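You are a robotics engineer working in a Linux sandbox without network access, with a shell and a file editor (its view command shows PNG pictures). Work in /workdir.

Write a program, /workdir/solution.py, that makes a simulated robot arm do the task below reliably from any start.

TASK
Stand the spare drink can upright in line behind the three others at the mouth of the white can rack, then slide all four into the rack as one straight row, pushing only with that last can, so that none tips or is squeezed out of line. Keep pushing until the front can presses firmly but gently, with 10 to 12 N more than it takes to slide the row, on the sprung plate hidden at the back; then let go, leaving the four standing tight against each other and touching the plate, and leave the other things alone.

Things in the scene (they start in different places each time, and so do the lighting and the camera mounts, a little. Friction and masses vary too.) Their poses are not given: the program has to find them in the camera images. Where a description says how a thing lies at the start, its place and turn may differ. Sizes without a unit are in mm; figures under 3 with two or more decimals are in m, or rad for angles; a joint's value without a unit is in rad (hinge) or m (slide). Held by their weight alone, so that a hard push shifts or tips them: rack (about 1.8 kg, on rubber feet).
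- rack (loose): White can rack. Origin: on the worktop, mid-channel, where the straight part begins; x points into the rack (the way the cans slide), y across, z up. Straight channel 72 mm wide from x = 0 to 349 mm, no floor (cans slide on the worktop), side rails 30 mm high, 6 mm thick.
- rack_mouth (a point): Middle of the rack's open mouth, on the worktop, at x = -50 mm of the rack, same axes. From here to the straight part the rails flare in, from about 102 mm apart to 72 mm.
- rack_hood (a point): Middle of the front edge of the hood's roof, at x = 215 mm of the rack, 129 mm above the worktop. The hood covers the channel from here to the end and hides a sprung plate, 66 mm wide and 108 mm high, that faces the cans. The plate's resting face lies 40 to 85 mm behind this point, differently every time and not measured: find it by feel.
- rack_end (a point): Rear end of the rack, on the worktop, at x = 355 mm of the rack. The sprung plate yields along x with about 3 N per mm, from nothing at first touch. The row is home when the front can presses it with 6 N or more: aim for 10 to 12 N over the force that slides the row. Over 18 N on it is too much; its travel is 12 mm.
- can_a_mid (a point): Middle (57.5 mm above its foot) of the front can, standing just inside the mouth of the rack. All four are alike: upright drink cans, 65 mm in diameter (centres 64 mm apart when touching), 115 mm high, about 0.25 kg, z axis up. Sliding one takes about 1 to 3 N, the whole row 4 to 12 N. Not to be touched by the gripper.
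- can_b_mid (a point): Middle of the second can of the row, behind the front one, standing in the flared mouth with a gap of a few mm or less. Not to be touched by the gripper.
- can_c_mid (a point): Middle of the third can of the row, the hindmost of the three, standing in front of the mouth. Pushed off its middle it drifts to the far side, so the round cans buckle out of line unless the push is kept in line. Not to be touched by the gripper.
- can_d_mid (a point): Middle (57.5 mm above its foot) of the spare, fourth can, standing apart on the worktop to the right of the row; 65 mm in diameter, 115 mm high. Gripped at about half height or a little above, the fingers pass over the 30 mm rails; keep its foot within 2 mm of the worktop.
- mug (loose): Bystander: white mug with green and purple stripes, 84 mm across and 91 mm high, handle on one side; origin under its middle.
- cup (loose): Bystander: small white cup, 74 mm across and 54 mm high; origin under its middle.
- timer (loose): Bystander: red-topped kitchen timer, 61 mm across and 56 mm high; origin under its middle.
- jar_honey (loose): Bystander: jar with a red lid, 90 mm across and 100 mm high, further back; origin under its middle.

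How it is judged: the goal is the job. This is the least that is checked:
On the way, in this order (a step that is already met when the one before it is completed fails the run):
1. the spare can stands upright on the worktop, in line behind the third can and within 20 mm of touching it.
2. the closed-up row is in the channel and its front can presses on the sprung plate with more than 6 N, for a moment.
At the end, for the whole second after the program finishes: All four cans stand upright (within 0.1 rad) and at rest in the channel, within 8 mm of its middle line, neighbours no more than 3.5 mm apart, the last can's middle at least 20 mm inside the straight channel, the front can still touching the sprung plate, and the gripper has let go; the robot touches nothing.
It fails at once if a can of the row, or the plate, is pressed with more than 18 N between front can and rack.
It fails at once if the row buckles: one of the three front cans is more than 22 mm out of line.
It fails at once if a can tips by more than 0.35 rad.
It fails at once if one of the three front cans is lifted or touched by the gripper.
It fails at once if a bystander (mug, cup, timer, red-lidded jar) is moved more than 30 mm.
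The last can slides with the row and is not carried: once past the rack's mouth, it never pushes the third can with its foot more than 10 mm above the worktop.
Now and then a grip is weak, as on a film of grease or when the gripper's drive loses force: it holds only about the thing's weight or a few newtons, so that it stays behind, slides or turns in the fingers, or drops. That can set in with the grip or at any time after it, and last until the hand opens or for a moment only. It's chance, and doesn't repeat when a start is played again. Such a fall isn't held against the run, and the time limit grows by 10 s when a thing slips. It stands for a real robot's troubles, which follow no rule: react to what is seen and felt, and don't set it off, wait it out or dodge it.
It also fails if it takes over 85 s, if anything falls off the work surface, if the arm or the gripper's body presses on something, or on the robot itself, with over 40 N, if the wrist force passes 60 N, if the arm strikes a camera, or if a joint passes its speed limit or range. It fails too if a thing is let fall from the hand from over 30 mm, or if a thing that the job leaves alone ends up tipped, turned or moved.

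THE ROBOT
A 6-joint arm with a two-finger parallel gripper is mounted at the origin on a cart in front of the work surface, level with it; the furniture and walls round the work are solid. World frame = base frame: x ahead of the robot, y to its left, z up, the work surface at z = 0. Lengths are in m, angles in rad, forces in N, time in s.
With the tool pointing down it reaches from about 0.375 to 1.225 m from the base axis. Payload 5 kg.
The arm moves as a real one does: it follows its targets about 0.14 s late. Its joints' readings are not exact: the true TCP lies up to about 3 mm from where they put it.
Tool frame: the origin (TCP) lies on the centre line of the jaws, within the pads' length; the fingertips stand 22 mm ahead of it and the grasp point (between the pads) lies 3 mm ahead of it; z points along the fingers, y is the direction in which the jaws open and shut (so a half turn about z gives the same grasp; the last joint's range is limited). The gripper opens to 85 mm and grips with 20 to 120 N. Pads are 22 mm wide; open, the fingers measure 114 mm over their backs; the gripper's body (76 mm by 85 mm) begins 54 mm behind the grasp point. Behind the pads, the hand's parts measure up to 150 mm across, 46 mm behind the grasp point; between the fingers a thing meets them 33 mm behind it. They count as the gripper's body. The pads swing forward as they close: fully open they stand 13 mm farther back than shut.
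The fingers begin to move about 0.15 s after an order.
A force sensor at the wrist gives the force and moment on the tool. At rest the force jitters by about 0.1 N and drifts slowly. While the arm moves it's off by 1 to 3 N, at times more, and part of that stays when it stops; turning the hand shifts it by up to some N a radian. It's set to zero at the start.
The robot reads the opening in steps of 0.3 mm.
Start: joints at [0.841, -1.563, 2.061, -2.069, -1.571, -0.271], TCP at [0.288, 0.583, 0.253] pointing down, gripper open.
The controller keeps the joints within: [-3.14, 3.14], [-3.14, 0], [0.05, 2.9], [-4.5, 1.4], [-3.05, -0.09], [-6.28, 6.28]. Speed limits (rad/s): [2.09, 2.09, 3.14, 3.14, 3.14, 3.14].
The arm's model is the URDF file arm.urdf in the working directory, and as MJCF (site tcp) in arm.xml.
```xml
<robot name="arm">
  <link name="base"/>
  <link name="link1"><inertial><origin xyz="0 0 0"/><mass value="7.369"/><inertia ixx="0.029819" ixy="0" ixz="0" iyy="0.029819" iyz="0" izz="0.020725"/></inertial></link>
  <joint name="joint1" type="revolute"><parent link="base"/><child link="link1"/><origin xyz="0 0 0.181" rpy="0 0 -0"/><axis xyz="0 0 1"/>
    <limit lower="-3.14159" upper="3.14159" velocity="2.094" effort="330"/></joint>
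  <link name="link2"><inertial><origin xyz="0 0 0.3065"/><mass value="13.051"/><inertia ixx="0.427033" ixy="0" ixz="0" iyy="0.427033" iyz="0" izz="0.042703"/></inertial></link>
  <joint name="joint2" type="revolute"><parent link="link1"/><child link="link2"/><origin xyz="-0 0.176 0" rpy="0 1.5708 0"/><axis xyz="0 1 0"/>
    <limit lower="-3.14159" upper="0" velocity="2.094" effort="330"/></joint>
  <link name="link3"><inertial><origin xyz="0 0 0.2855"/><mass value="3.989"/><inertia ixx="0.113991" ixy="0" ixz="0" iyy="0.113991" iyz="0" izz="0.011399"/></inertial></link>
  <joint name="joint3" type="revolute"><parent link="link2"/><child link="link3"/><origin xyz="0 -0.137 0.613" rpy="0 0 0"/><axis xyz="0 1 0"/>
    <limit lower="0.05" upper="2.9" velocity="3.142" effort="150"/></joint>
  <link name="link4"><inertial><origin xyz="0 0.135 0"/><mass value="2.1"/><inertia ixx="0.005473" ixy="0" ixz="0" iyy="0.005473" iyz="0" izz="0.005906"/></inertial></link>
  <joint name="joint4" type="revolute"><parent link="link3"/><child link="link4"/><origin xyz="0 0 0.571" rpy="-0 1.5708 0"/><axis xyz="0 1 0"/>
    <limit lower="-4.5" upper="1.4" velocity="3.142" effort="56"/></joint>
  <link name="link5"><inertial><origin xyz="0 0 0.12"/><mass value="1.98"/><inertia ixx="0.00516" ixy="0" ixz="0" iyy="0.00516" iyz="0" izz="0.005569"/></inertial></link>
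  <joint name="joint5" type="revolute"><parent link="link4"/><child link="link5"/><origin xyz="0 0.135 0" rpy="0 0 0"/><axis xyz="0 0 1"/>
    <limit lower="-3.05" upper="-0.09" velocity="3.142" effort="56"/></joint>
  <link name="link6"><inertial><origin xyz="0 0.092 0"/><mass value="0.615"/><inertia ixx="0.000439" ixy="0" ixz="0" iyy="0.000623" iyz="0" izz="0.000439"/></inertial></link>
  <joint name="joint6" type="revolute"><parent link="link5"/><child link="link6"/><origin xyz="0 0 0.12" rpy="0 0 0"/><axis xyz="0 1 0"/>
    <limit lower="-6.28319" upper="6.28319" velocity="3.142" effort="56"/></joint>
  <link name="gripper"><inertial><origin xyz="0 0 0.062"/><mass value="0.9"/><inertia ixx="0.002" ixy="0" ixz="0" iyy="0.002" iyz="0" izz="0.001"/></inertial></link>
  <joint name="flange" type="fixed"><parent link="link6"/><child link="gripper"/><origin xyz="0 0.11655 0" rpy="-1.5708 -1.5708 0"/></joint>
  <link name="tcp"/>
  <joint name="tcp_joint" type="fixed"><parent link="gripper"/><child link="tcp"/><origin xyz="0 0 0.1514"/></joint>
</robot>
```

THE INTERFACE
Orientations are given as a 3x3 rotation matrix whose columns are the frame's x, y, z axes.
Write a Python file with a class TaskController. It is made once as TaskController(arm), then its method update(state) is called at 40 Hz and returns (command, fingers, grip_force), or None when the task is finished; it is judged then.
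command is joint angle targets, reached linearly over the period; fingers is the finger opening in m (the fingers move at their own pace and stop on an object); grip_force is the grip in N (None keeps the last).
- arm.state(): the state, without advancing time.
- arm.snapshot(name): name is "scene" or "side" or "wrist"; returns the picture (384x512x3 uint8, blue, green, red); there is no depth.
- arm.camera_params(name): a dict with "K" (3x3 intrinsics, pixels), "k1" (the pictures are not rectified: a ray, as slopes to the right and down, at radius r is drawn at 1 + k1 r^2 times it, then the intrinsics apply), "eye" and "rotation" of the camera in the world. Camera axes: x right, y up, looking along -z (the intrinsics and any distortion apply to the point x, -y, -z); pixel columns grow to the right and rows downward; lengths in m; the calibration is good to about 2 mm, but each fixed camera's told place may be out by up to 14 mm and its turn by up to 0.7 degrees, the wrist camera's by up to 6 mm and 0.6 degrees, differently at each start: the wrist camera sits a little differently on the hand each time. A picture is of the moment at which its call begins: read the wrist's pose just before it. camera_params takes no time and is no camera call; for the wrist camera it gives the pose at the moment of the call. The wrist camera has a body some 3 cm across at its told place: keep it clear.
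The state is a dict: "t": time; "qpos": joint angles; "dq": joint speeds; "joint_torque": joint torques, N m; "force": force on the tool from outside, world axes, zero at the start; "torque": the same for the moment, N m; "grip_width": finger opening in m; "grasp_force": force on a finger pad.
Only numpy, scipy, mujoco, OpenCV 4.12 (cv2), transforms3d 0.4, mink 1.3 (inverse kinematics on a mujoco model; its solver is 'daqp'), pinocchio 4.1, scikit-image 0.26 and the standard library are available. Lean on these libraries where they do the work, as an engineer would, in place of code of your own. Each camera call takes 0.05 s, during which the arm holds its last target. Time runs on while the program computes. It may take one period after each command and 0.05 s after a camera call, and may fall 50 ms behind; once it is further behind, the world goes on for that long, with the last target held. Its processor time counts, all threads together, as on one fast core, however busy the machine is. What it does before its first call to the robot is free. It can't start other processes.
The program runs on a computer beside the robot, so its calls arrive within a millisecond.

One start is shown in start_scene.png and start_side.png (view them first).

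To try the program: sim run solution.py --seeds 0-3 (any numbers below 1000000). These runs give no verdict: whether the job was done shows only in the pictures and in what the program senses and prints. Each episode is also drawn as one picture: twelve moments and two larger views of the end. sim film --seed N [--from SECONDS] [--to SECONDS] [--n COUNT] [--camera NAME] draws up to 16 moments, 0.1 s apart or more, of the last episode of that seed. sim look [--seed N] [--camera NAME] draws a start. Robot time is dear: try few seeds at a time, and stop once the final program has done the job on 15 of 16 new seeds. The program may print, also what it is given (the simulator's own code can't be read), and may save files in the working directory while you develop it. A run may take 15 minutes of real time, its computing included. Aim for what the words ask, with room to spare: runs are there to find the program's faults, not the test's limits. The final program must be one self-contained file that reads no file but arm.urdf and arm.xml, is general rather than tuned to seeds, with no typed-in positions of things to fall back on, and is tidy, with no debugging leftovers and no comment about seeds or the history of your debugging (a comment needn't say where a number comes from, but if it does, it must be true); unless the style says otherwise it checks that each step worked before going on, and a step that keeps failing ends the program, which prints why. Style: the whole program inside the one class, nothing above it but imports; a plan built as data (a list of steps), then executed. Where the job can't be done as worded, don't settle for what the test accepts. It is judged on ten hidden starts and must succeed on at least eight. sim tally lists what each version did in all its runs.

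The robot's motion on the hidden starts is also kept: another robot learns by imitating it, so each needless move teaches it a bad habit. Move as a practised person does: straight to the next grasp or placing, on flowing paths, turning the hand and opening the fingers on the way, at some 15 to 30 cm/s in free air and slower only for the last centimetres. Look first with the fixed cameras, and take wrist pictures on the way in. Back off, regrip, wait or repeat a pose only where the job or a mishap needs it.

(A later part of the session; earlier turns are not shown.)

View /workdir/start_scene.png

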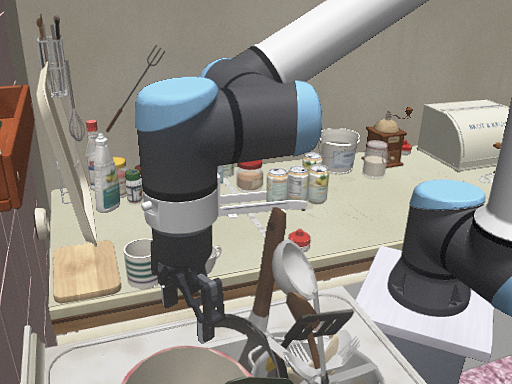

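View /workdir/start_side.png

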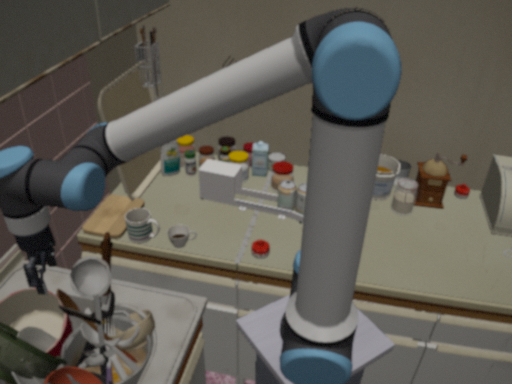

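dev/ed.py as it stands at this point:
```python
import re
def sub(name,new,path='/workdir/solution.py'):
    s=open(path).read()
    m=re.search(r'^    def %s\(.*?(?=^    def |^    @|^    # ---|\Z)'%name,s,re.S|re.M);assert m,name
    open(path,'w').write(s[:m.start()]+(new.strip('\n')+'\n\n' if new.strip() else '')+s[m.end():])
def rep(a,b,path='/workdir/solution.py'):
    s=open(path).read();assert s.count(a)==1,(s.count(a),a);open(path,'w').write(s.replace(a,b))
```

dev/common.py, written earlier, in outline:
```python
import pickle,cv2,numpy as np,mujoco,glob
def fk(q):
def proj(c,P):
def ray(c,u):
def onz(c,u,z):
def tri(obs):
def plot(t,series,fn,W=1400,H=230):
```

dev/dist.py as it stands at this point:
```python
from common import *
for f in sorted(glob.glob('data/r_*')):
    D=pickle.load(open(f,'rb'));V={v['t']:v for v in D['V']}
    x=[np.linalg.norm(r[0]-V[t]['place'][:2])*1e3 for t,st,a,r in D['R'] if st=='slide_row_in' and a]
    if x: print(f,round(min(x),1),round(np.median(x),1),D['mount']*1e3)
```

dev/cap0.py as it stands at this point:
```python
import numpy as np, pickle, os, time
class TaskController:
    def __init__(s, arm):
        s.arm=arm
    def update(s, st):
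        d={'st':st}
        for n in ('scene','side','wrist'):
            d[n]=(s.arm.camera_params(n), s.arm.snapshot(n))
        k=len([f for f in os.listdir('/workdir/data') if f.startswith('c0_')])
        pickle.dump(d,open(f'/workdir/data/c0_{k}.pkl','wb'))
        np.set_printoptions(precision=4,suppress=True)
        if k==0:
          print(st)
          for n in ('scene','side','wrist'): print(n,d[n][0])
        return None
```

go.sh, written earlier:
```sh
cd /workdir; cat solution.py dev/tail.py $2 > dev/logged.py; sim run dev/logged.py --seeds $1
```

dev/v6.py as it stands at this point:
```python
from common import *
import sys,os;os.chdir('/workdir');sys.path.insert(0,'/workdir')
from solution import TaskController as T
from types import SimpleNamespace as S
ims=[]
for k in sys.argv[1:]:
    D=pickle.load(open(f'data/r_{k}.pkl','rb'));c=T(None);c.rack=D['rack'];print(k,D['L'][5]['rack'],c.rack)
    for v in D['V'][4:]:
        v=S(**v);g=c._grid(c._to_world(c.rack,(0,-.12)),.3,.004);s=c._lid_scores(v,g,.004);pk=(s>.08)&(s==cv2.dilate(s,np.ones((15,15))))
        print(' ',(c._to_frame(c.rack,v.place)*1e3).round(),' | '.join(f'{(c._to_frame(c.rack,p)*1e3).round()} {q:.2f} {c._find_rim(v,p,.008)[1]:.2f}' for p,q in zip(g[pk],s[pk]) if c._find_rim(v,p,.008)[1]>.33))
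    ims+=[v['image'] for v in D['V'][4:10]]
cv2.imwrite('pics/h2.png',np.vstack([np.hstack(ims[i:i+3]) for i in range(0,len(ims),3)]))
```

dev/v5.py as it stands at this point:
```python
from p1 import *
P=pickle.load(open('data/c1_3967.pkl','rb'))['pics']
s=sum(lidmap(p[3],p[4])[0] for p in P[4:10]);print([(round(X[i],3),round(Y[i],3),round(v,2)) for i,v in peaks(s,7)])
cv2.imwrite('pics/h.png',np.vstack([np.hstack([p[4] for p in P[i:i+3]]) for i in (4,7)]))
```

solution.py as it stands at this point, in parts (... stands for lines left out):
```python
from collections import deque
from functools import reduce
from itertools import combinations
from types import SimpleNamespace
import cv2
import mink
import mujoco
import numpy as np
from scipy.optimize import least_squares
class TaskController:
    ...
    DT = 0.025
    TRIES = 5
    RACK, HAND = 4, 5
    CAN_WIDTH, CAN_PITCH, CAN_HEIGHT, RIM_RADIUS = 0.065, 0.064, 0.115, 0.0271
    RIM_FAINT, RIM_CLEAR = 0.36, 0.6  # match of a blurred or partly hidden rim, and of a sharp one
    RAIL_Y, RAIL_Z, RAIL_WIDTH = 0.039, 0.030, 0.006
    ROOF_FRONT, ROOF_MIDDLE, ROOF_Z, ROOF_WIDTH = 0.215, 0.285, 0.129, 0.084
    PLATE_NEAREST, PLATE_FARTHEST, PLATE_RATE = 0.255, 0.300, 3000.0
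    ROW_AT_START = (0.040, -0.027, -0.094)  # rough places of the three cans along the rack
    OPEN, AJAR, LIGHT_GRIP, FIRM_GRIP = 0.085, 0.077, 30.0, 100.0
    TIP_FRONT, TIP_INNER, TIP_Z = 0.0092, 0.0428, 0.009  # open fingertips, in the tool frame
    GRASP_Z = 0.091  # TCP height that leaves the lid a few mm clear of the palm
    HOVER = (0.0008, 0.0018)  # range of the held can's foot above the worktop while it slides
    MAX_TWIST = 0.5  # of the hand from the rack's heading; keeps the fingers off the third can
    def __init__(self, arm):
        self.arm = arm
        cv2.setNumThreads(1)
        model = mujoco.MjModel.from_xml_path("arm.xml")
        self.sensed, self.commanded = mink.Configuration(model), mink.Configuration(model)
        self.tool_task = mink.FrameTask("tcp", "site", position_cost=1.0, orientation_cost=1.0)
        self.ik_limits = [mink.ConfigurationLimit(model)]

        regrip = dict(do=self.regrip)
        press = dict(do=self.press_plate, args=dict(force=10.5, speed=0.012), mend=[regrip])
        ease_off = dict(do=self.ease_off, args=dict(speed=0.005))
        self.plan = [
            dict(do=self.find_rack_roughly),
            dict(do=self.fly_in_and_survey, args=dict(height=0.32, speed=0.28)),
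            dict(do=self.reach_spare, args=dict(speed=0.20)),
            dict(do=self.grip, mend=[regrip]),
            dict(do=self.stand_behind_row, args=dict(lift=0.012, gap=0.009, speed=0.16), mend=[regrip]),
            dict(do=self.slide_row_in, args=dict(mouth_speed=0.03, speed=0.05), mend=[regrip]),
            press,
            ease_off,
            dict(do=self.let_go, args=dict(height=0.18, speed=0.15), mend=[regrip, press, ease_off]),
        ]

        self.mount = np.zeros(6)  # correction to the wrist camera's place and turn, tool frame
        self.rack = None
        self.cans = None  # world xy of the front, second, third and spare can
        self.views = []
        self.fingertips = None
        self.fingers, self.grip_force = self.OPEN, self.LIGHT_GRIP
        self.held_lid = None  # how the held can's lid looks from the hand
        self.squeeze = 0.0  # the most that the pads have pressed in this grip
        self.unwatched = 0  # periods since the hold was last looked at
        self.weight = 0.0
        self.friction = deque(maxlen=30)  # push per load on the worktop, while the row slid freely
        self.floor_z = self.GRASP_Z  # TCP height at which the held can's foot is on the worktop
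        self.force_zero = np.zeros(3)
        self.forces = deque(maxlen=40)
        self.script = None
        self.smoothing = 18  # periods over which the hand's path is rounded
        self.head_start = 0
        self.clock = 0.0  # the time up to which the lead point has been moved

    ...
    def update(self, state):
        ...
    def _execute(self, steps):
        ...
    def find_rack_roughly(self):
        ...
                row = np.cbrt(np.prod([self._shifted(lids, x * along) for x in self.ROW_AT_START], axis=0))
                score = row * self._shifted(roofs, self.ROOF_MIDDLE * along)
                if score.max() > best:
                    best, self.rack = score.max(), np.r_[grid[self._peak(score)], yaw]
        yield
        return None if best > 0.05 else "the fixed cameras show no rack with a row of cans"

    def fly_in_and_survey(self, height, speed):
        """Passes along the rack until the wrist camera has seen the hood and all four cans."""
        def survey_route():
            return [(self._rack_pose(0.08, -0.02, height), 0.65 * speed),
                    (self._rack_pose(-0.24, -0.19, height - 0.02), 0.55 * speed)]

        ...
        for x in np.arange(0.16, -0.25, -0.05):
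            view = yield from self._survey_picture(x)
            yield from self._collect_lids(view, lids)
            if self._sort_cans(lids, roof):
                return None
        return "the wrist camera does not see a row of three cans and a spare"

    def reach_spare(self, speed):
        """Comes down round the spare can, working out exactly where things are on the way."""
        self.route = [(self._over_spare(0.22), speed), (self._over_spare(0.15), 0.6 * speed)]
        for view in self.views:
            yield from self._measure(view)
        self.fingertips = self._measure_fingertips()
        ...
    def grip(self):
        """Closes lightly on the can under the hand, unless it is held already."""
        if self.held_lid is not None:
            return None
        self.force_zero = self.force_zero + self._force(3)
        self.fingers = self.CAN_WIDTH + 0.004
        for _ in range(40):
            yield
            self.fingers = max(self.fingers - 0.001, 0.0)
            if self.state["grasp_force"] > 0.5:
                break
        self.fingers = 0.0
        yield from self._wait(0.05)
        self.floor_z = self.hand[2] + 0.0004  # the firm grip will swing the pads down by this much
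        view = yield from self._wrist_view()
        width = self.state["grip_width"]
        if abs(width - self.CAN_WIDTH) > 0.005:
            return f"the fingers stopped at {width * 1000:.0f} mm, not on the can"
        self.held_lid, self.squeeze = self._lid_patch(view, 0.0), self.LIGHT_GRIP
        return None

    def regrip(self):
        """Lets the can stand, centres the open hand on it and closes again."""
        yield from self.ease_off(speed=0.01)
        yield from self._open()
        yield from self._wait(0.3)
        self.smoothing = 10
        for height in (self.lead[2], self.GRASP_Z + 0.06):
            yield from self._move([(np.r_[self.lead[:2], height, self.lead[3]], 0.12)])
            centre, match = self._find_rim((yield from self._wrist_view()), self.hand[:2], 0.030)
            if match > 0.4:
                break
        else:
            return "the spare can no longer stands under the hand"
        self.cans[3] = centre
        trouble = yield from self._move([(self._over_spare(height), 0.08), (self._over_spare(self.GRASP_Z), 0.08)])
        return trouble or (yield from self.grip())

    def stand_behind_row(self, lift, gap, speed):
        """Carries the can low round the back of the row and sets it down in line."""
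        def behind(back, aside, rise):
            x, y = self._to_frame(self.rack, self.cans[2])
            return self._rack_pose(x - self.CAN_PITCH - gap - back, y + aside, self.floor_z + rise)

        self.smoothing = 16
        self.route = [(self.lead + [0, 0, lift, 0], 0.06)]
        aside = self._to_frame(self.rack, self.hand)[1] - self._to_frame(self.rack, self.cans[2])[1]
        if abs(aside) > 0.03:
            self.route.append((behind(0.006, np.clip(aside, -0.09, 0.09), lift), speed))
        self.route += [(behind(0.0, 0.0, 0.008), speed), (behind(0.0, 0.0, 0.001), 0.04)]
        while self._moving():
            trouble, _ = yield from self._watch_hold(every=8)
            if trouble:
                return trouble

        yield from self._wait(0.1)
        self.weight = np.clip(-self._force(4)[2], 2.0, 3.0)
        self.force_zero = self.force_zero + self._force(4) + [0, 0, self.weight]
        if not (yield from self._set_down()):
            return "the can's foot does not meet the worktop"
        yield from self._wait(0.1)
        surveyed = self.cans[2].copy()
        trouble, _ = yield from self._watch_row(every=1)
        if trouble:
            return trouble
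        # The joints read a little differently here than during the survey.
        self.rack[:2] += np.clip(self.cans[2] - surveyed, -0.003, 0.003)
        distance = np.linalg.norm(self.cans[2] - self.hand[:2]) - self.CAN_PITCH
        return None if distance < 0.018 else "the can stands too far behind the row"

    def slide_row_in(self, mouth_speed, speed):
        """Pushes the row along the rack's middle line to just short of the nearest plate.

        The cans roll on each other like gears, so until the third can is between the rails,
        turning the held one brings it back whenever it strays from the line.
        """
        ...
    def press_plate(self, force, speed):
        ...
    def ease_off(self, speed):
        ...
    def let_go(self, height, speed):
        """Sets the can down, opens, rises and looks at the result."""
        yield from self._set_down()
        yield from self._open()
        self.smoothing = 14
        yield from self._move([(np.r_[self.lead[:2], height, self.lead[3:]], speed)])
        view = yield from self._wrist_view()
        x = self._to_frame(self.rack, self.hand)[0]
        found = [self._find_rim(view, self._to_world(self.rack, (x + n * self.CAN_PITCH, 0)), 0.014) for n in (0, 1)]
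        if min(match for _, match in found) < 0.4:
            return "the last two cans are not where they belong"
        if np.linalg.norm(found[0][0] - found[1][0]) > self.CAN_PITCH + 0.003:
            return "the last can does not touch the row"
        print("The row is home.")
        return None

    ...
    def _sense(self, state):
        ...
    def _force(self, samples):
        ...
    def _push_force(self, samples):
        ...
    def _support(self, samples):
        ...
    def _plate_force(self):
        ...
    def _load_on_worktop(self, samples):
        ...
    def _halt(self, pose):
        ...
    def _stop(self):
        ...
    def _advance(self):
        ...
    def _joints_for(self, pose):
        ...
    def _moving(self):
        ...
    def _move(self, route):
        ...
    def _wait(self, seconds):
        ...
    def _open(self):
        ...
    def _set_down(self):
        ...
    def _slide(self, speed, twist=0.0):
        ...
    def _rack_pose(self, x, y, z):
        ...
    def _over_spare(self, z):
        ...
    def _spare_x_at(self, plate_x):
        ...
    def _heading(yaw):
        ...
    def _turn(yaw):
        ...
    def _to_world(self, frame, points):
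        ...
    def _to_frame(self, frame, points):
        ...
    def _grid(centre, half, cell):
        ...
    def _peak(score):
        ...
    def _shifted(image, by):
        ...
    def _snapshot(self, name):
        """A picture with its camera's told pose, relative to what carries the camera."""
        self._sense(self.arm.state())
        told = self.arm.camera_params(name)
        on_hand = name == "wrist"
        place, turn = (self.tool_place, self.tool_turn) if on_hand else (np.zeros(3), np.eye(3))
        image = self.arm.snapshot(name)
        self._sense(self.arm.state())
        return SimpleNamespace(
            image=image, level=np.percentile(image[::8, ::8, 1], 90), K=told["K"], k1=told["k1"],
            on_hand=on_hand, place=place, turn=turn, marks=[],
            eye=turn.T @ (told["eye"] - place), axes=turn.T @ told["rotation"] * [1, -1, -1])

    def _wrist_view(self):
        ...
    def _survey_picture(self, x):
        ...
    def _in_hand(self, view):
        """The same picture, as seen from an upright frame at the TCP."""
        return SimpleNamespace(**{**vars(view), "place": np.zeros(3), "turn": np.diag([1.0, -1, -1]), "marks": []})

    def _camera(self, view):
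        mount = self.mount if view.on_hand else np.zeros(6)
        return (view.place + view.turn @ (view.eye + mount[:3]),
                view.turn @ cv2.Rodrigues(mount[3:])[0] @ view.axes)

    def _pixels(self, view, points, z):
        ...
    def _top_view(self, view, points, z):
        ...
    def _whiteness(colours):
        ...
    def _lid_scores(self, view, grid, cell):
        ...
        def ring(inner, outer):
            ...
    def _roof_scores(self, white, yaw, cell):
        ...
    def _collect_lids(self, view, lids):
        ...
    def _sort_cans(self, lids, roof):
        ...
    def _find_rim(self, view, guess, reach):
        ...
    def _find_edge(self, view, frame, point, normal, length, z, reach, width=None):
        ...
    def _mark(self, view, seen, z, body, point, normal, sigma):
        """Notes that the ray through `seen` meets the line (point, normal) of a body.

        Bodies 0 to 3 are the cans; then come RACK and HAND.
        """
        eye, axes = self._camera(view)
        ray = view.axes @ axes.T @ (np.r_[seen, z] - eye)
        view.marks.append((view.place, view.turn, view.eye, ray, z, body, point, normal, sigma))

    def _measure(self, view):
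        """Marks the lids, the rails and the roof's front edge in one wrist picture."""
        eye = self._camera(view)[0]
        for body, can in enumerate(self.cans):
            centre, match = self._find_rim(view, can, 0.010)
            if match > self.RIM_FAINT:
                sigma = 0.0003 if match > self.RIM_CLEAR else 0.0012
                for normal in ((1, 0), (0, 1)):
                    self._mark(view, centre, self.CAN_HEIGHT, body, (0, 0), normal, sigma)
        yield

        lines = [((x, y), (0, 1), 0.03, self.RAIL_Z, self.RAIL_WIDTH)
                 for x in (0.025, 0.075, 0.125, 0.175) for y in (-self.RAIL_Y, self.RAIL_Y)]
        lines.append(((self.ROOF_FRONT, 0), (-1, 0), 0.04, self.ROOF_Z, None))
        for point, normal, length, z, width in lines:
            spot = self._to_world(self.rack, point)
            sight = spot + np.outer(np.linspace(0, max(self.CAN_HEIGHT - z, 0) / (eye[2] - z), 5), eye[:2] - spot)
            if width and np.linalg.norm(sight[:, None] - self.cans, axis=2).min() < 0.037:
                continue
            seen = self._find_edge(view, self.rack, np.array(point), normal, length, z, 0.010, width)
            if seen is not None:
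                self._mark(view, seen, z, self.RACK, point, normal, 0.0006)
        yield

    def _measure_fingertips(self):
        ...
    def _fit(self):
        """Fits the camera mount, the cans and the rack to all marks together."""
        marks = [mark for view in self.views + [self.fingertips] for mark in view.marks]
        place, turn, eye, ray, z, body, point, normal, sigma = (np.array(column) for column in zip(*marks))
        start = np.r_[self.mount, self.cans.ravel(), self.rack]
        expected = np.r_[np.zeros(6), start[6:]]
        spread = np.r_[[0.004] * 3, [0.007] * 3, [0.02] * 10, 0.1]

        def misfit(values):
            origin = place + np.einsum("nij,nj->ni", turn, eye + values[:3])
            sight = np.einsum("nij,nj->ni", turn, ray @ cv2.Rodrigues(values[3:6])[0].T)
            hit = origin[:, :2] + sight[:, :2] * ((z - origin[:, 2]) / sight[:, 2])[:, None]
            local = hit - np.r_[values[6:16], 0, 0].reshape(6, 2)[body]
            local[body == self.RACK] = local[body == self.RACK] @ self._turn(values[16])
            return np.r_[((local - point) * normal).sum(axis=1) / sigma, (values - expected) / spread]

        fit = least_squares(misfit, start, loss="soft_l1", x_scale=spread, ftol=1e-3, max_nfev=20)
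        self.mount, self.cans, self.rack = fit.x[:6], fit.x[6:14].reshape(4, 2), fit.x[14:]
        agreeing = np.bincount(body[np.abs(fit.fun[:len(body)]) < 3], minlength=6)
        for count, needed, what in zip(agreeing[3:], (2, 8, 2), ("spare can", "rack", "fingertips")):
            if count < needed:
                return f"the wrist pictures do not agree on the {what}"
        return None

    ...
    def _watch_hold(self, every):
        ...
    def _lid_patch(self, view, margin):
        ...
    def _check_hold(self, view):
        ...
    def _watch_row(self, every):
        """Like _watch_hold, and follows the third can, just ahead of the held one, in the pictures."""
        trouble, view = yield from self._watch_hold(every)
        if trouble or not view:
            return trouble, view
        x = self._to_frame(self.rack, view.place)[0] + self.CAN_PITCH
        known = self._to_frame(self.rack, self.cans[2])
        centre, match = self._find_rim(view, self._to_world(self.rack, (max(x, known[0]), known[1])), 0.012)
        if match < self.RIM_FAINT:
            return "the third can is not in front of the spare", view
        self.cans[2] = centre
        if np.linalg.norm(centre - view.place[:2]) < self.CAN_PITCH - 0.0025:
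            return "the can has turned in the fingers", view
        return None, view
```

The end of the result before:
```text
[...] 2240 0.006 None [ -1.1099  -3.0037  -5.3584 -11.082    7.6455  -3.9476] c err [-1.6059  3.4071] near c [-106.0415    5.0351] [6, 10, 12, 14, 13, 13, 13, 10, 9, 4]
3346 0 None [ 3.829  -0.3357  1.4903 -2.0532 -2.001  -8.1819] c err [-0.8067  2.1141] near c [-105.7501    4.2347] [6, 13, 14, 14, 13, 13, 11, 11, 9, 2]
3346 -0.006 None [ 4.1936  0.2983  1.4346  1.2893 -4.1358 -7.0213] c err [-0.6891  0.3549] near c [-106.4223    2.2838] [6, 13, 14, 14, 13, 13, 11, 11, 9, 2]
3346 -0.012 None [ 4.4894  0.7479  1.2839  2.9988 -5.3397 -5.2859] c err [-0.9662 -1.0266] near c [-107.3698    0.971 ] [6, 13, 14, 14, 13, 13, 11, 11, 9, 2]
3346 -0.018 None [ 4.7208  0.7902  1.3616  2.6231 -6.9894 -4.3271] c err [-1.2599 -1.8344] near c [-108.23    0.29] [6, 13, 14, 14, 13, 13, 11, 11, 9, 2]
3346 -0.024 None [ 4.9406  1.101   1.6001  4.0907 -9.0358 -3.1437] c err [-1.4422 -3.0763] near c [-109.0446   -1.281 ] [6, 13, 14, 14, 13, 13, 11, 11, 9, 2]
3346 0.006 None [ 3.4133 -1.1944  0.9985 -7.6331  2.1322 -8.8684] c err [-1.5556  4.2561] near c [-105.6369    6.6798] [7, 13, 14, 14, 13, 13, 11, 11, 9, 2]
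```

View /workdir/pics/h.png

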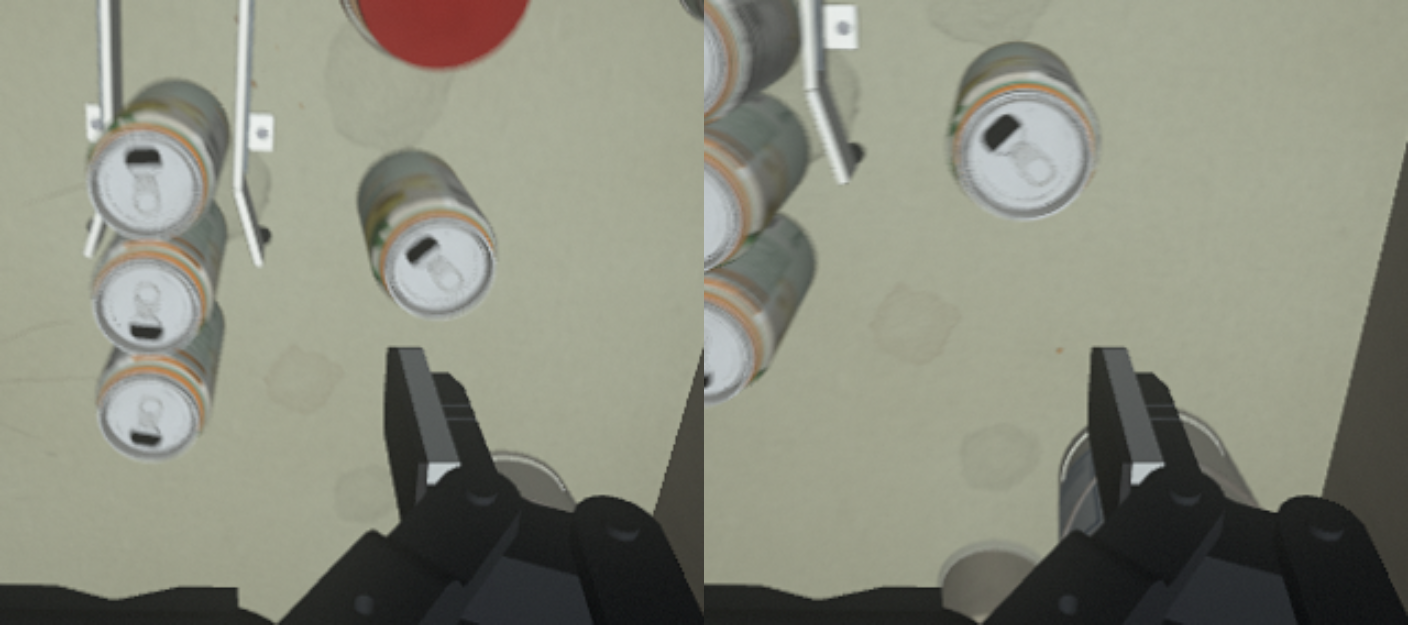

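```bash
cd /workdir; cat > dev/e13.py <<'E'
from ed import *
rep('''        self.rack = None
''','''        self.lag = self.USUAL_LAG
        self.rack = None
''')
rep('    RAIL_Y,','    USUAL_LAG = 0.005  # of the middle of a wrist picture\'s exposure behind its call\n    RAIL_Y,')
rep('''        image = self.arm.snapshot(name)
''','''        velocity = on_hand * turn @ self.sensed.get_frame_jacobian("tcp", "site")[:3] @ self.state["dq"]
        image = self.arm.snapshot(name)
''')
rep('place=place, turn=turn, marks','place=place, turn=turn, velocity=velocity, marks')
rep('''        return SimpleNamespace(**{**vars(view), "place": np.zeros(3), "turn": np.diag([1.0, -1, -1]), "marks": []})''',
'''        still = dict(place=np.zeros(3), turn=np.diag([1.0, -1, -1]), velocity=np.zeros(3), marks=[])
        return SimpleNamespace(**(vars(view) | still))''')
rep('return (view.place + view.turn @','return (view.place - self.lag * view.velocity + view.turn @')
rep('view.marks.append((view.place, view.turn,','view.marks.append((view.place, view.velocity, view.turn,')
rep('place, turn, eye, ray, z, body, point, normal, sigma = (np.array(column) for column in zip(*marks))','place, velocity, turn, eye, ray, z, body, point, normal, sigma = map(np.array, zip(*marks))')
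rep('self.cans.ravel(), self.rack]','self.cans.ravel(), self.rack, self.lag]')
rep('np.r_[np.zeros(6), start[6:]]','np.r_[np.zeros(6), start[6:17], self.USUAL_LAG]')
rep('[0.02] * 10, 0.1]','[0.02] * 10, 0.1, 0.004]')
rep('origin = place + np','origin = place - values[17] * velocity + np')
rep('self.mount, self.cans, self.rack = fit.x[:6], fit.x[6:14].reshape(4, 2), fit.x[14:]','self.mount, self.cans, self.rack, self.lag = fit.x[:6], fit.x[6:14].reshape(4, 2), fit.x[14:17], fit.x[17]')
rep('Fits the camera mount, the cans',"Fits the wrist camera's mount and lag, the cans")
rep('''        surveyed = self.cans[2].copy()
        trouble, _ = yield from self._watch_row(every=1)
        if trouble:
            return trouble
        # The joints read a little differently here than during the survey.
        self.rack[:2] += np.clip(self.cans[2] - surveyed, -0.003, 0.003)
        distance = np.linalg.norm(self.cans[2] - self.hand[:2]) - self.CAN_PITCH
        return None if distance < 0.018 else "the can stands too far behind the row"
''','''        trouble, view = yield from self._watch_row(every=1)
        if trouble:
            return trouble
        if self._gap(view) > 0.018:
            return "the can stands too far behind the row"
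        # This still, close picture of the third can sharpens the whole fit, the rack's line included.
        self._mark_lid(view, self.cans[2], 2, 0.0002)
        self.views.append(view)
        return self._fit()
''')
rep('''                sigma = 0.0003 if match > self.RIM_CLEAR else 0.0012
                for normal in ((1, 0), (0, 1)):
                    self._mark(view, centre, self.CAN_HEIGHT, body, (0, 0), normal, sigma)
''','''                self._mark_lid(view, centre, body, 0.0003 if match > self.RIM_CLEAR else 0.0012)
''')
rep('''    def _measure(self, view):''','''    def _mark_lid(self, view, centre, body, sigma):
        for normal in ((1, 0), (0, 1)):
            self._mark(view, centre, self.CAN_HEIGHT, body, (0, 0), normal, sigma)

    def _measure(self, view):''')
rep('''        if np.linalg.norm(centre - view.place[:2]) < self.CAN_PITCH - 0.0025:
            return "the can has turned in the fingers", view
        return None, view
''','''        return "the can has turned in the fingers" if self._gap(view) < -0.003 else None, view

    def _gap(self, view):
        """Between the third can and where the held one should be."""
        held = view.place + view.turn @ self.held_at
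        return np.linalg.norm(self.cans[2] - held[:2]) - self.CAN_PITCH
''')
rep('''        self.held_lid, self.squeeze =''','''        centre = self._find_rim(view, view.place[:2], 0.006)[0]
        self.held_at = view.turn.T @ np.r_[centre - view.place[:2], 0.0]
        self.held_lid, self.squeeze =''')
rep('''        self.squeeze = 0.0 ''','''        self.held_at = np.zeros(3)  # its axis in the tool frame
        self.squeeze = 0.0 ''')
E
cd dev; python e13.py; cd ..; awk 'length>120' solution.py; cat > dev/blur2.py <<'E'
from common import *
import sys,os,time;os.chdir('/workdir');sys.path.insert(0,'/workdir')
from solution import TaskController as T
from types import SimpleNamespace as S
np.set_printoptions(precision=1,floatmode='fixed')
for f in sorted(glob.glob('data/r_*')):
  D=pickle.load(open(f,'rb'));J=np.zeros((6,6));tt=np.array([l['t'] for l in D['L']]);vs=[]
  for l in D['L']: fk(l['qpos']);mujoco.mj_comPos(m,d);mujoco.mj_jacSite(m,d,J[:3],J[3:],0);vs.append(J[:3]@l['dq'])
  A=[S(**(v|dict(velocity=vs[abs(tt-(v['t']-.05)).argmin()],marks=[]))) for v in D['V']]
  near=[v for v in A if v.step=='stand_behind_row'][-1];g=[v for v in A if v.step=='grip'][0];l0=[l for l in D['L'] if l['cans'] is not None][0]
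  c=T(None);c.rack=D['rack'].copy();c.cans=l0['cans'].copy()
  for v in A:
      if v.step in('fly_in_and_survey','reach_spare'): c.views.append(v);list(c._measure(v))
  c.fingertips=c._measure_fingertips();r=c._fit();x,q=c._find_rim(near,c.cans[2],.012);h,hq=c._find_rim(g,g.place[:2],.006);F=lambda p:c._to_frame(c.rack,p)*1e3
  print(f[7:11],r,f'lag {c.lag*1e3:.1f} c err',F(x)-F(c.cans[2]),'d err',F(h)-F(c.cans[3]),f'{hq:.2f}',end=' ');r0=c.rack.copy()
  c._mark_lid(near,x,2,.0002);c.views.append(near);t=time.process_time();c._fit();t=time.process_time()-t
  e=A[-1];o=[c._find_edge(e,c.rack,np.array([x,-.039]),(0,1),.02,.03,.005,.006) for x in(.02,.1,.16)]
  h=c._find_rim(g,g.place[:2],.006)[0];ha=g.turn.T@np.r_[h-g.place[:2],0];G=[]
  for v in [v for v in A if v.step=='slide_row_in'][3::5]:
      G.append(np.linalg.norm(c._find_rim(v,v.place[:2]+.064*c._heading(c.rack[2]),.012)[0]-(v.place+v.turn@ha)[:2])*1e3-64)
  print(f'-> lag {c.lag*1e3:.1f} {t*1e3:.0f}ms rack moved',F(r0[:2]),'rails',np.array([np.nan if p is None else F(p)[1]+39 for p in o]),'gap',np.array(G))
E
python dev/blur2.py
```

```text
1281 None lag 0.9 c err [0.3 0.9] d err [-0.9  0.1] 0.42 -> lag 0.4 24ms rack moved [-1.0 -0.8] rails [-0.5 -0.3 -0.2] gap [1.6 1.5 1.2 1.2 1.1 1.1]
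1296 None lag 0.3 c err [-0.1  0.8] d err [-1.0  0.1] 0.36 -> lag 0.4 30ms rack moved [-0.0 -0.8] rails [-0.3 -0.4 -0.4] gap [1.6 1.6 1.6 1.6 1.5]
1497 None lag -0.5 c err [-0.4  0.6] d err [-1.9  0.4] 0.36 -> lag -0.3 31ms rack moved [ 0.2 -0.6] rails [-0.6  1.1 -0.2] gap [1.4 1.5 2.0 2.0 2.0]
1983 None lag 8.0 c err [-1.1  2.1] d err [ 9.0 -3.0] 0.45 -> lag 8.5 49ms rack moved [ 0.3 -1.4] rails [-0.3 -0.1 -0.2] gap [-4.6 -4.3 -4.4 -4.5 -4.6 -4.5]
2240 None lag 0.3 c err [-0.3  1.0] d err [-1.5  0.1] 0.38 -> lag 0.8 25ms rack moved [ 0.2 -0.9] rails [-0.4 -0.2 -0.3] gap [ 2.6  2.3  1.7  1.9  1.9 -7.9]
2361 None lag 2.6 c err [-0.3 -0.0] d err [-1.3  0.4] 0.40 -> lag 2.4 19ms rack moved [ 0.2 -0.0] rails [ 0.2  0.0 -0.1] gap [0.9 0.9 0.8 0.7 0.7]
2597 None lag 0.3 c err [0.0 0.1] d err [-0.9 -0.0] 0.41 -> lag 0.3 14ms rack moved [-0.1 -0.1] rails [-0.3 -0.5 -0.4] gap [0.4 0.8 1.1 1.0 1.1 1.1]
2698 None lag -1.1 c err [-0.1  0.6] d err [ 8.2 -0.7] 0.38 -> lag -1.1 22ms rack moved [ 0.1 -0.6] rails [-3.6  nan  nan] gap [-6.6 -6.5 -6.6 -6.7 -6.7 -6.7]
2751 None lag -0.3 c err [-0.6  0.8] d err [-2.2 -0.0] 0.41 -> lag 0.0 26ms rack moved [ 0.2 -0.6] rails [-0.4 -0.3 -0.2] gap [2.0 1.9 1.9 1.9 1.9]
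3143 None lag 3.1 c err [0.3 0.2] d err [-1.0  0.0] 0.35 -> lag 2.9 16ms rack moved [-0.2 -0.2] rails [-0.5 -0.9 -0.3] gap [0.5 1.4 1.6 1.5 1.4]
3244 None lag 4.2 c err [-1.3  0.2] d err [-1.7 -0.4] 0.32 -> lag 3.0 38ms rack moved [ 0.8 -0.5] rails [nan nan nan] gap [1.2 1.2 1.2 0.8]
3346 None lag 0.2 c err [-0.9  2.1] d err [-2.3  0.4] 0.44 -> lag 1.0 23ms rack moved [ 0.5 -2.0] rails [-0.1 -0.1 -0.1] gap [1.0 2.0 2.0 2.0 2.0]
3888 None lag 5.1 c err [-1.2  0.3] d err [-1.5 -0.5] 0.39 -> lag 0.2 55ms rack moved [ 0.9 -0.5] rails [-0.0 -0.1 -0.2] gap [2.1 2.4 2.3 2.4 2.3 2.3]
3967 None lag 2.1 c err [0.2 0.9] d err [-2.5  0.0] 0.41 -> lag 2.4 32ms rack moved [-0.0 -0.4] rails [ 0.0 -0.2 -0.4] gap [ 4.4  3.4  3.5  3.5  3.5 -4.5]
4746 None lag 1.0 c err [ 0.3 -0.1] d err [-0.7  0.2] 0.33 -> lag 1.3 19ms rack moved [-0.2  0.1] rails [-0.5 -0.4 -0.4] gap [1.3 1.4 1.3 1.3 1.3 1.3]
4778 None lag -0.4 c err [0.9 0.4] d err [-1.7  0.1] 0.40 -> lag 0.6 30ms rack moved [-0.3  0.0] rails [-0.3 -0.1  nan] gap [2.7 2.0 1.7 1.6 1.5 1.5]
```

```bash
cd /workdir; cat > dev/e14.py <<'E'
from ed import *
rep('''        centre = self._find_rim(view, view.place[:2], 0.006)[0]
        self.held_at = view.turn.T @ np.r_[centre - view.place[:2], 0.0]
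''','')
rep('''        self.held_at = np.zeros(3)  # its axis in the tool frame
''','')
rep('''        held = view.place + view.turn @ self.held_at
        return np.linalg.norm(self.cans[2] - held[:2])''','''        return np.linalg.norm(self.cans[2] - view.place[:2])''')
rep('''        return "the can has turned in the fingers" if self._gap(view) < -0.003 else None, view
''','''        if self._gap(view) < -0.003:
            return "the can has turned in the fingers", view
        return None, view
''')
rep('            if match > 0.4:\n                break','            if match > self.RIM_CLEAR:\n                break')
rep('in found) < 0.4:','in found) < self.RIM_FAINT:')
rep('USUAL_LAG = 0.005','USUAL_LAG = 0.003')
E
cd dev; python e14.py; cd ..; python -m pyflakes solution.py 2>&1 | head -3; bash dev/go.sh 100 | grep -v peaks; python dev/sm.py 1; python dev/dist.py | grep 1983
```

```text
seed 100: ran (24.6 s, 0.2 s of it while the program computed)
  printed:
    Pressed the plate with 10.6 N, 3.4 mm past the first touch.
    The row is home.
    key 1983 [(0.0, 'find_rack_roughly'), (0.2, 'fly_in_and_survey'), (4.5, 'reach_spare'), (6.8, 'grip'), (7.2, 'stand_behind_row'), (10.5, 'slide_row_in'), (16.2, 'press_plate'), (20.9, 'ease_off'), (21.4, 'let_go')]
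seed 100 drawn, picture: /workdir/pics/film_44_100.png
1 run
r_1983.pkl rack [ 428.9 -268.3   45.3] cans [  29.8   -0.7  -36.7   -1.1 -105.4   -1.5   -5.8 -148.7]
  c_y [ 0.6  0.5  0.4  1.1  1.5  1.4  1.2  1.1  0.7  0.4  0.2  0.1  0.0  0.0  0.0  0.0 -0.0  0.0 -0.0 -0.0  0.0  0.0 -0.0 -0.0 -0.0 -0.0 -0.0 -0.0]
  yaw [ 0  0  0 -1 -1 -2 -3 -4 -5 -6 -7 -7 -7 -7 -7 -7 -7 -7 -7 -7 -7 -7 -7 -7 -7 -7 -7 -7]
  slide Fmed 5.4 max 6.9 at -38 Fy 4.2; hold min 0.98 shift [0.5 0.5] press Fmax 17.8 hover 1.0 final [ 61.3   1.7   0.8 126.7  -0.3   0.8]
  rails at end [ -0.4   8.7  -0.4 -10.7  -0.6  -0.1]
data/r_1983.pkl 62.2 62.5 [  4.7281  -0.7059   0.2313   5.9115   0.7427 -14.637 ]
```

```bash
cd /workdir; sim run solution.py --seeds 200-207
```

```text
seed 200: ran (24.77 s, 0.19 s of it while the program computed)
  peaks (forces smoothed over 0.04 s; joint_speed as a share of its limit): {'wrist_N': 21.82, 'joint_speed': 0.24}
  printed:
    Pressed the plate with 10.7 N, 3.5 mm past the first touch.
    The row is home.
seed 201: ran (24.47 s, 0.37 s of it while the program computed)
  peaks (forces smoothed over 0.04 s; joint_speed as a share of its limit): {'wrist_N': 19.71, 'joint_speed': 0.25}
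  printed:
    Pressed the plate with 10.6 N, 3.8 mm past the first touch.
    The row is home.
seed 202: ran (22.64 s, 0.17 s of it while the program computed)
  peaks (forces smoothed over 0.04 s; joint_speed as a share of its limit): {'wrist_N': 16.35, 'joint_speed': 0.26}
  printed:
    Pressed the plate with 10.6 N, 3.1 mm past the first touch.
    The row is home.
seed 203: ran (6.72 s, 0.05 s of it while the program computed)
  peaks (forces smoothed over 0.04 s; joint_speed as a share of its limit): {'wrist_N': 1.81, 'joint_speed': 0.22}
  printed:
    5.4 s, fly_in_and_survey: the wrist camera does not see a row of three cans and a spare
    Giving up on fly_in_and_survey.
seed 204: ran (8.11 s, 0.18 s of it while the program computed)
  peaks (forces smoothed over 0.04 s; joint_speed as a share of its limit): {'wrist_N': 1.76, 'joint_speed': 0.4}
  printed:
    6.8 s, fly_in_and_survey: the wrist camera does not see a row of three cans and a spare
    Giving up on fly_in_and_survey.
seed 205: ran (26.99 s, 0.17 s of it while the program computed)
  peaks (forces smoothed over 0.04 s; joint_speed as a share of its limit): {'wrist_N': 16.21, 'joint_speed': 0.27}
  printed:
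    The force has stopped growing: more would only slide the rack.
    Pressed the plate with 9.9 N, 4.3 mm past the first touch.
    The row is home.
seed 206: ran (22.16 s, 0.11 s of it while the program computed)
  peaks (forces smoothed over 0.04 s; joint_speed as a share of its limit): {'wrist_N': 18.39, 'joint_speed': 0.25}
  printed:
    Pressed the plate with 10.5 N, 3.3 mm past the first touch.
    The row is home.
seed 207: ran (24.02 s, 0.17 s of it while the program computed)
  peaks (forces smoothed over 0.04 s; joint_speed as a share of its limit): {'wrist_N': 19.45, 'joint_speed': 0.25}
  printed:
    Pressed the plate with 10.5 N, 3.6 mm past the first touch.
    The row is home.
seed 200 drawn, picture: /workdir/pics/film_52_200.png
seed 201 drawn, picture: /workdir/pics/film_52_201.png
seed 202 drawn, picture: /workdir/pics/film_52_202.png
seed 203 drawn, picture: /workdir/pics/film_52_203.png
seed 204 drawn, picture: /workdir/pics/film_52_204.png
seed 205 drawn, picture: /workdir/pics/film_52_205.png
seed 206 drawn, picture: /workdir/pics/film_52_206.png
seed 207 drawn, picture: /workdir/pics/film_52_207.png
8 run
```

```bash
cd /workdir; bash dev/go.sh 203-204 | grep key; K=$(ls -t data/r_* | head -2 | sed 's/.*r_//;s/.pkl//'); sed -i 's/v=S(\*\*v);g=c._grid(c._to_world(c.rack,(0,-.12)),.3,.004)/v=S(**v);g=c._grid(c._to_world(c.rack,(0,-.12)),.45,.004)/; s/D\[.V.\]\[4:10\]/[D["V"][i] for i in (0,1,2,3,5,-3)]/' dev/v6.py; python dev/v6.py $K
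```

View /workdir/pics/h2.png

```text
    key 1174 [(0.0, 'find_rack_roughly'), (0.2, 'fly_in_and_survey')]
    key 3194 [(0.0, 'find_rack_roughly'), (0.3, 'fly_in_and_survey')]
3194 [ 0.036  0.295 -0.75 ] [ 0.036  0.295 -0.75 ]
  [155.  59.] 
  [105.   7.] 
  [ 56. -32.] 
  [  5. -59.] 
  [-46. -86.] 
  [ -97. -113.] 
  [-144. -139.] 
  [-195. -166.] 
  [-238. -189.] 
1174 [ 0.324  0.351 -0.417] [ 0.324  0.351 -0.417]
  [138. 117.] 
  [104.  -0.] 
  [ 56. -32.] 
  [  5. -60.] 
  [-46. -87.] 
  [ -93. -112.] 
  [-144. -139.] 
  [-195. -166.] 
  [-239. -189.]
```

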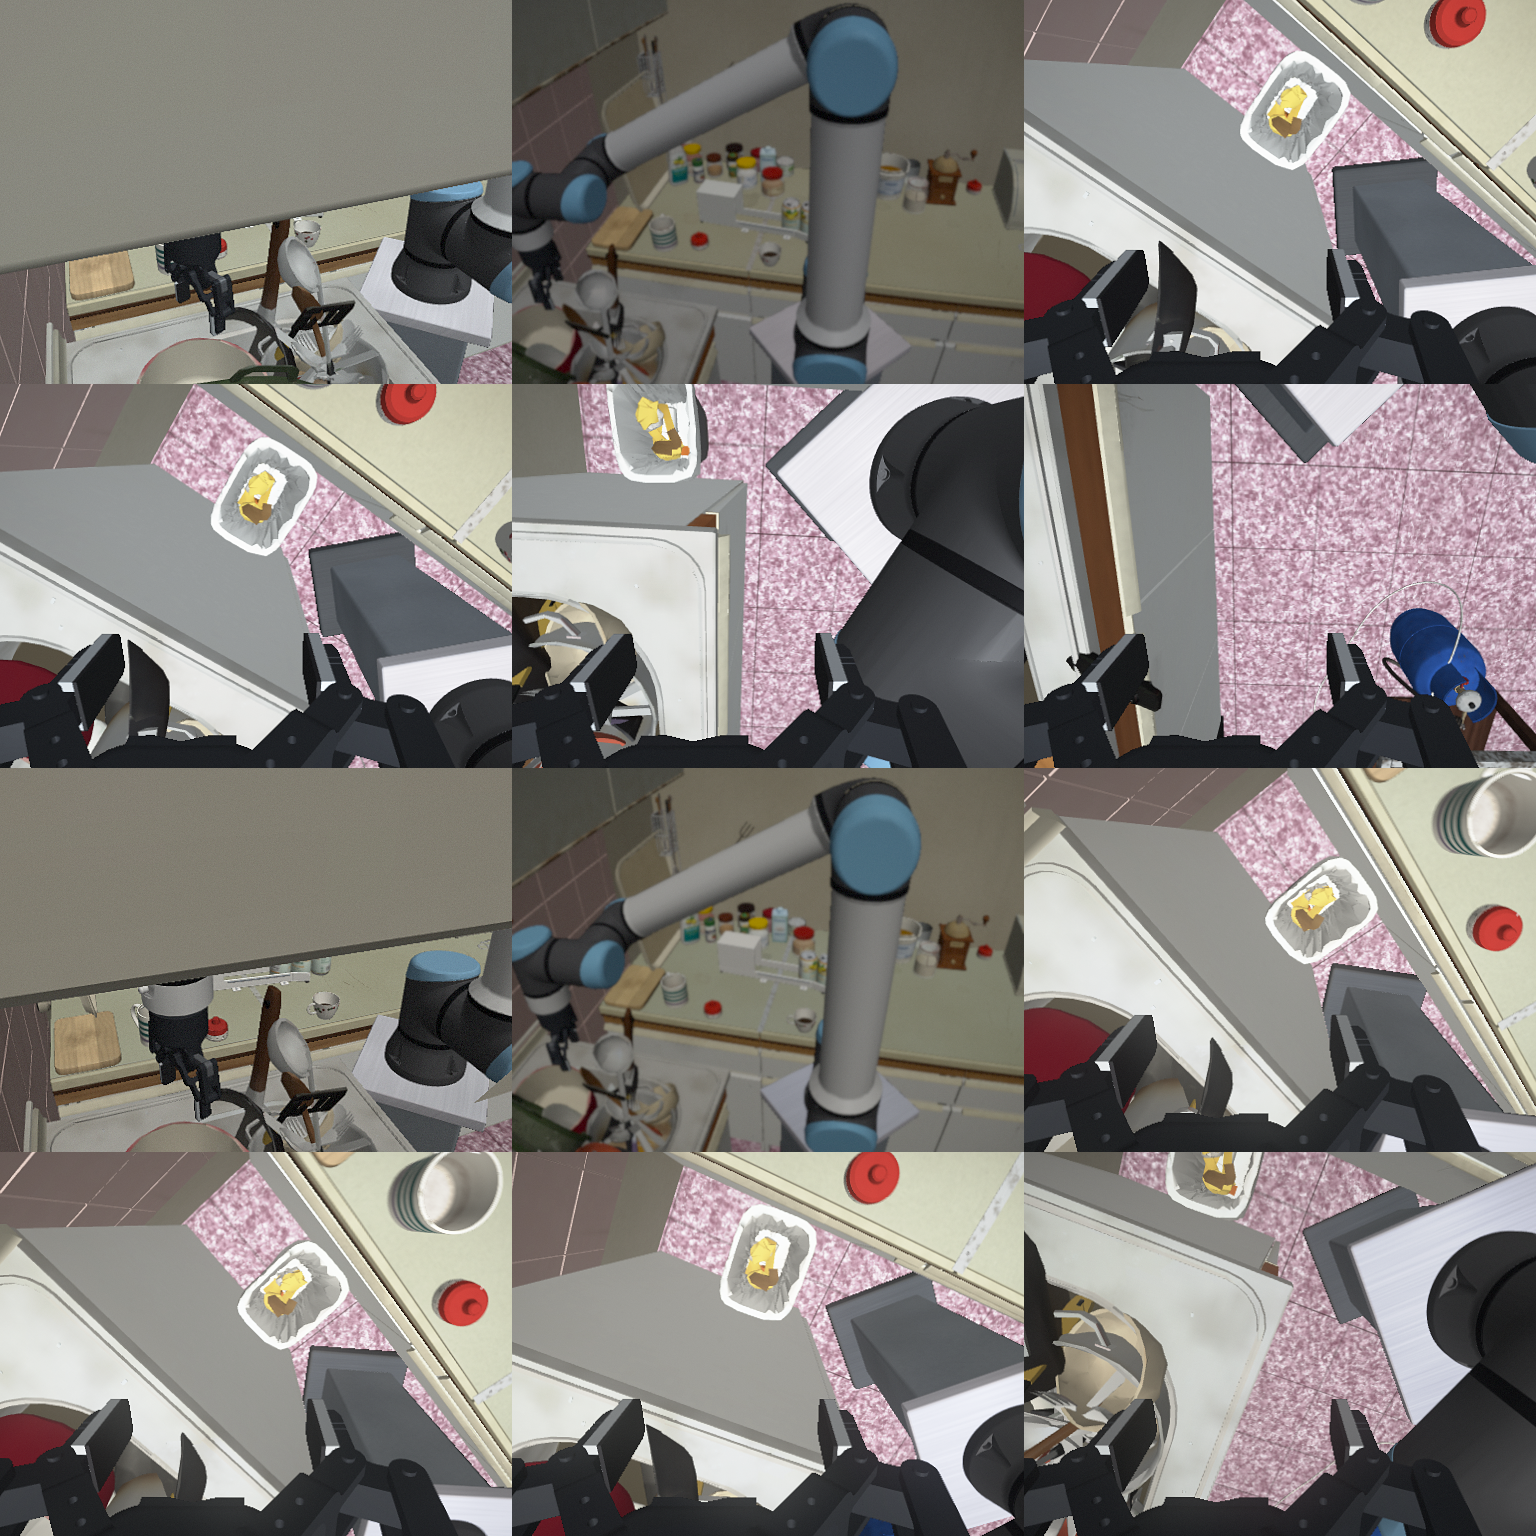

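```bash
cd /workdir; sed -i "s/k=len(.*/k=100000+int(abs(d['scene'][0]['eye'][0])*1e6)/" dev/cap0.py; sim run dev/cap0.py --seeds 300-323 | tail -1; python - <<'E'
import sys;sys.path.insert(0,'dev')
from common import *
ims=[]
for f in sorted(glob.glob('data/c0_1?????.pkl')):
    D=pickle.load(open(f,'rb'));ims.append(np.hstack([cv2.resize(D[n][1],(224,168),interpolation=cv2.INTER_AREA) for n in('scene','side')]))
cv2.imwrite('pics/h.png',np.vstack([np.hstack(ims[i:i+4]) for i in range(0,24,4)]))
E
```

View /workdir/pics/h.png

```text
24 run
```

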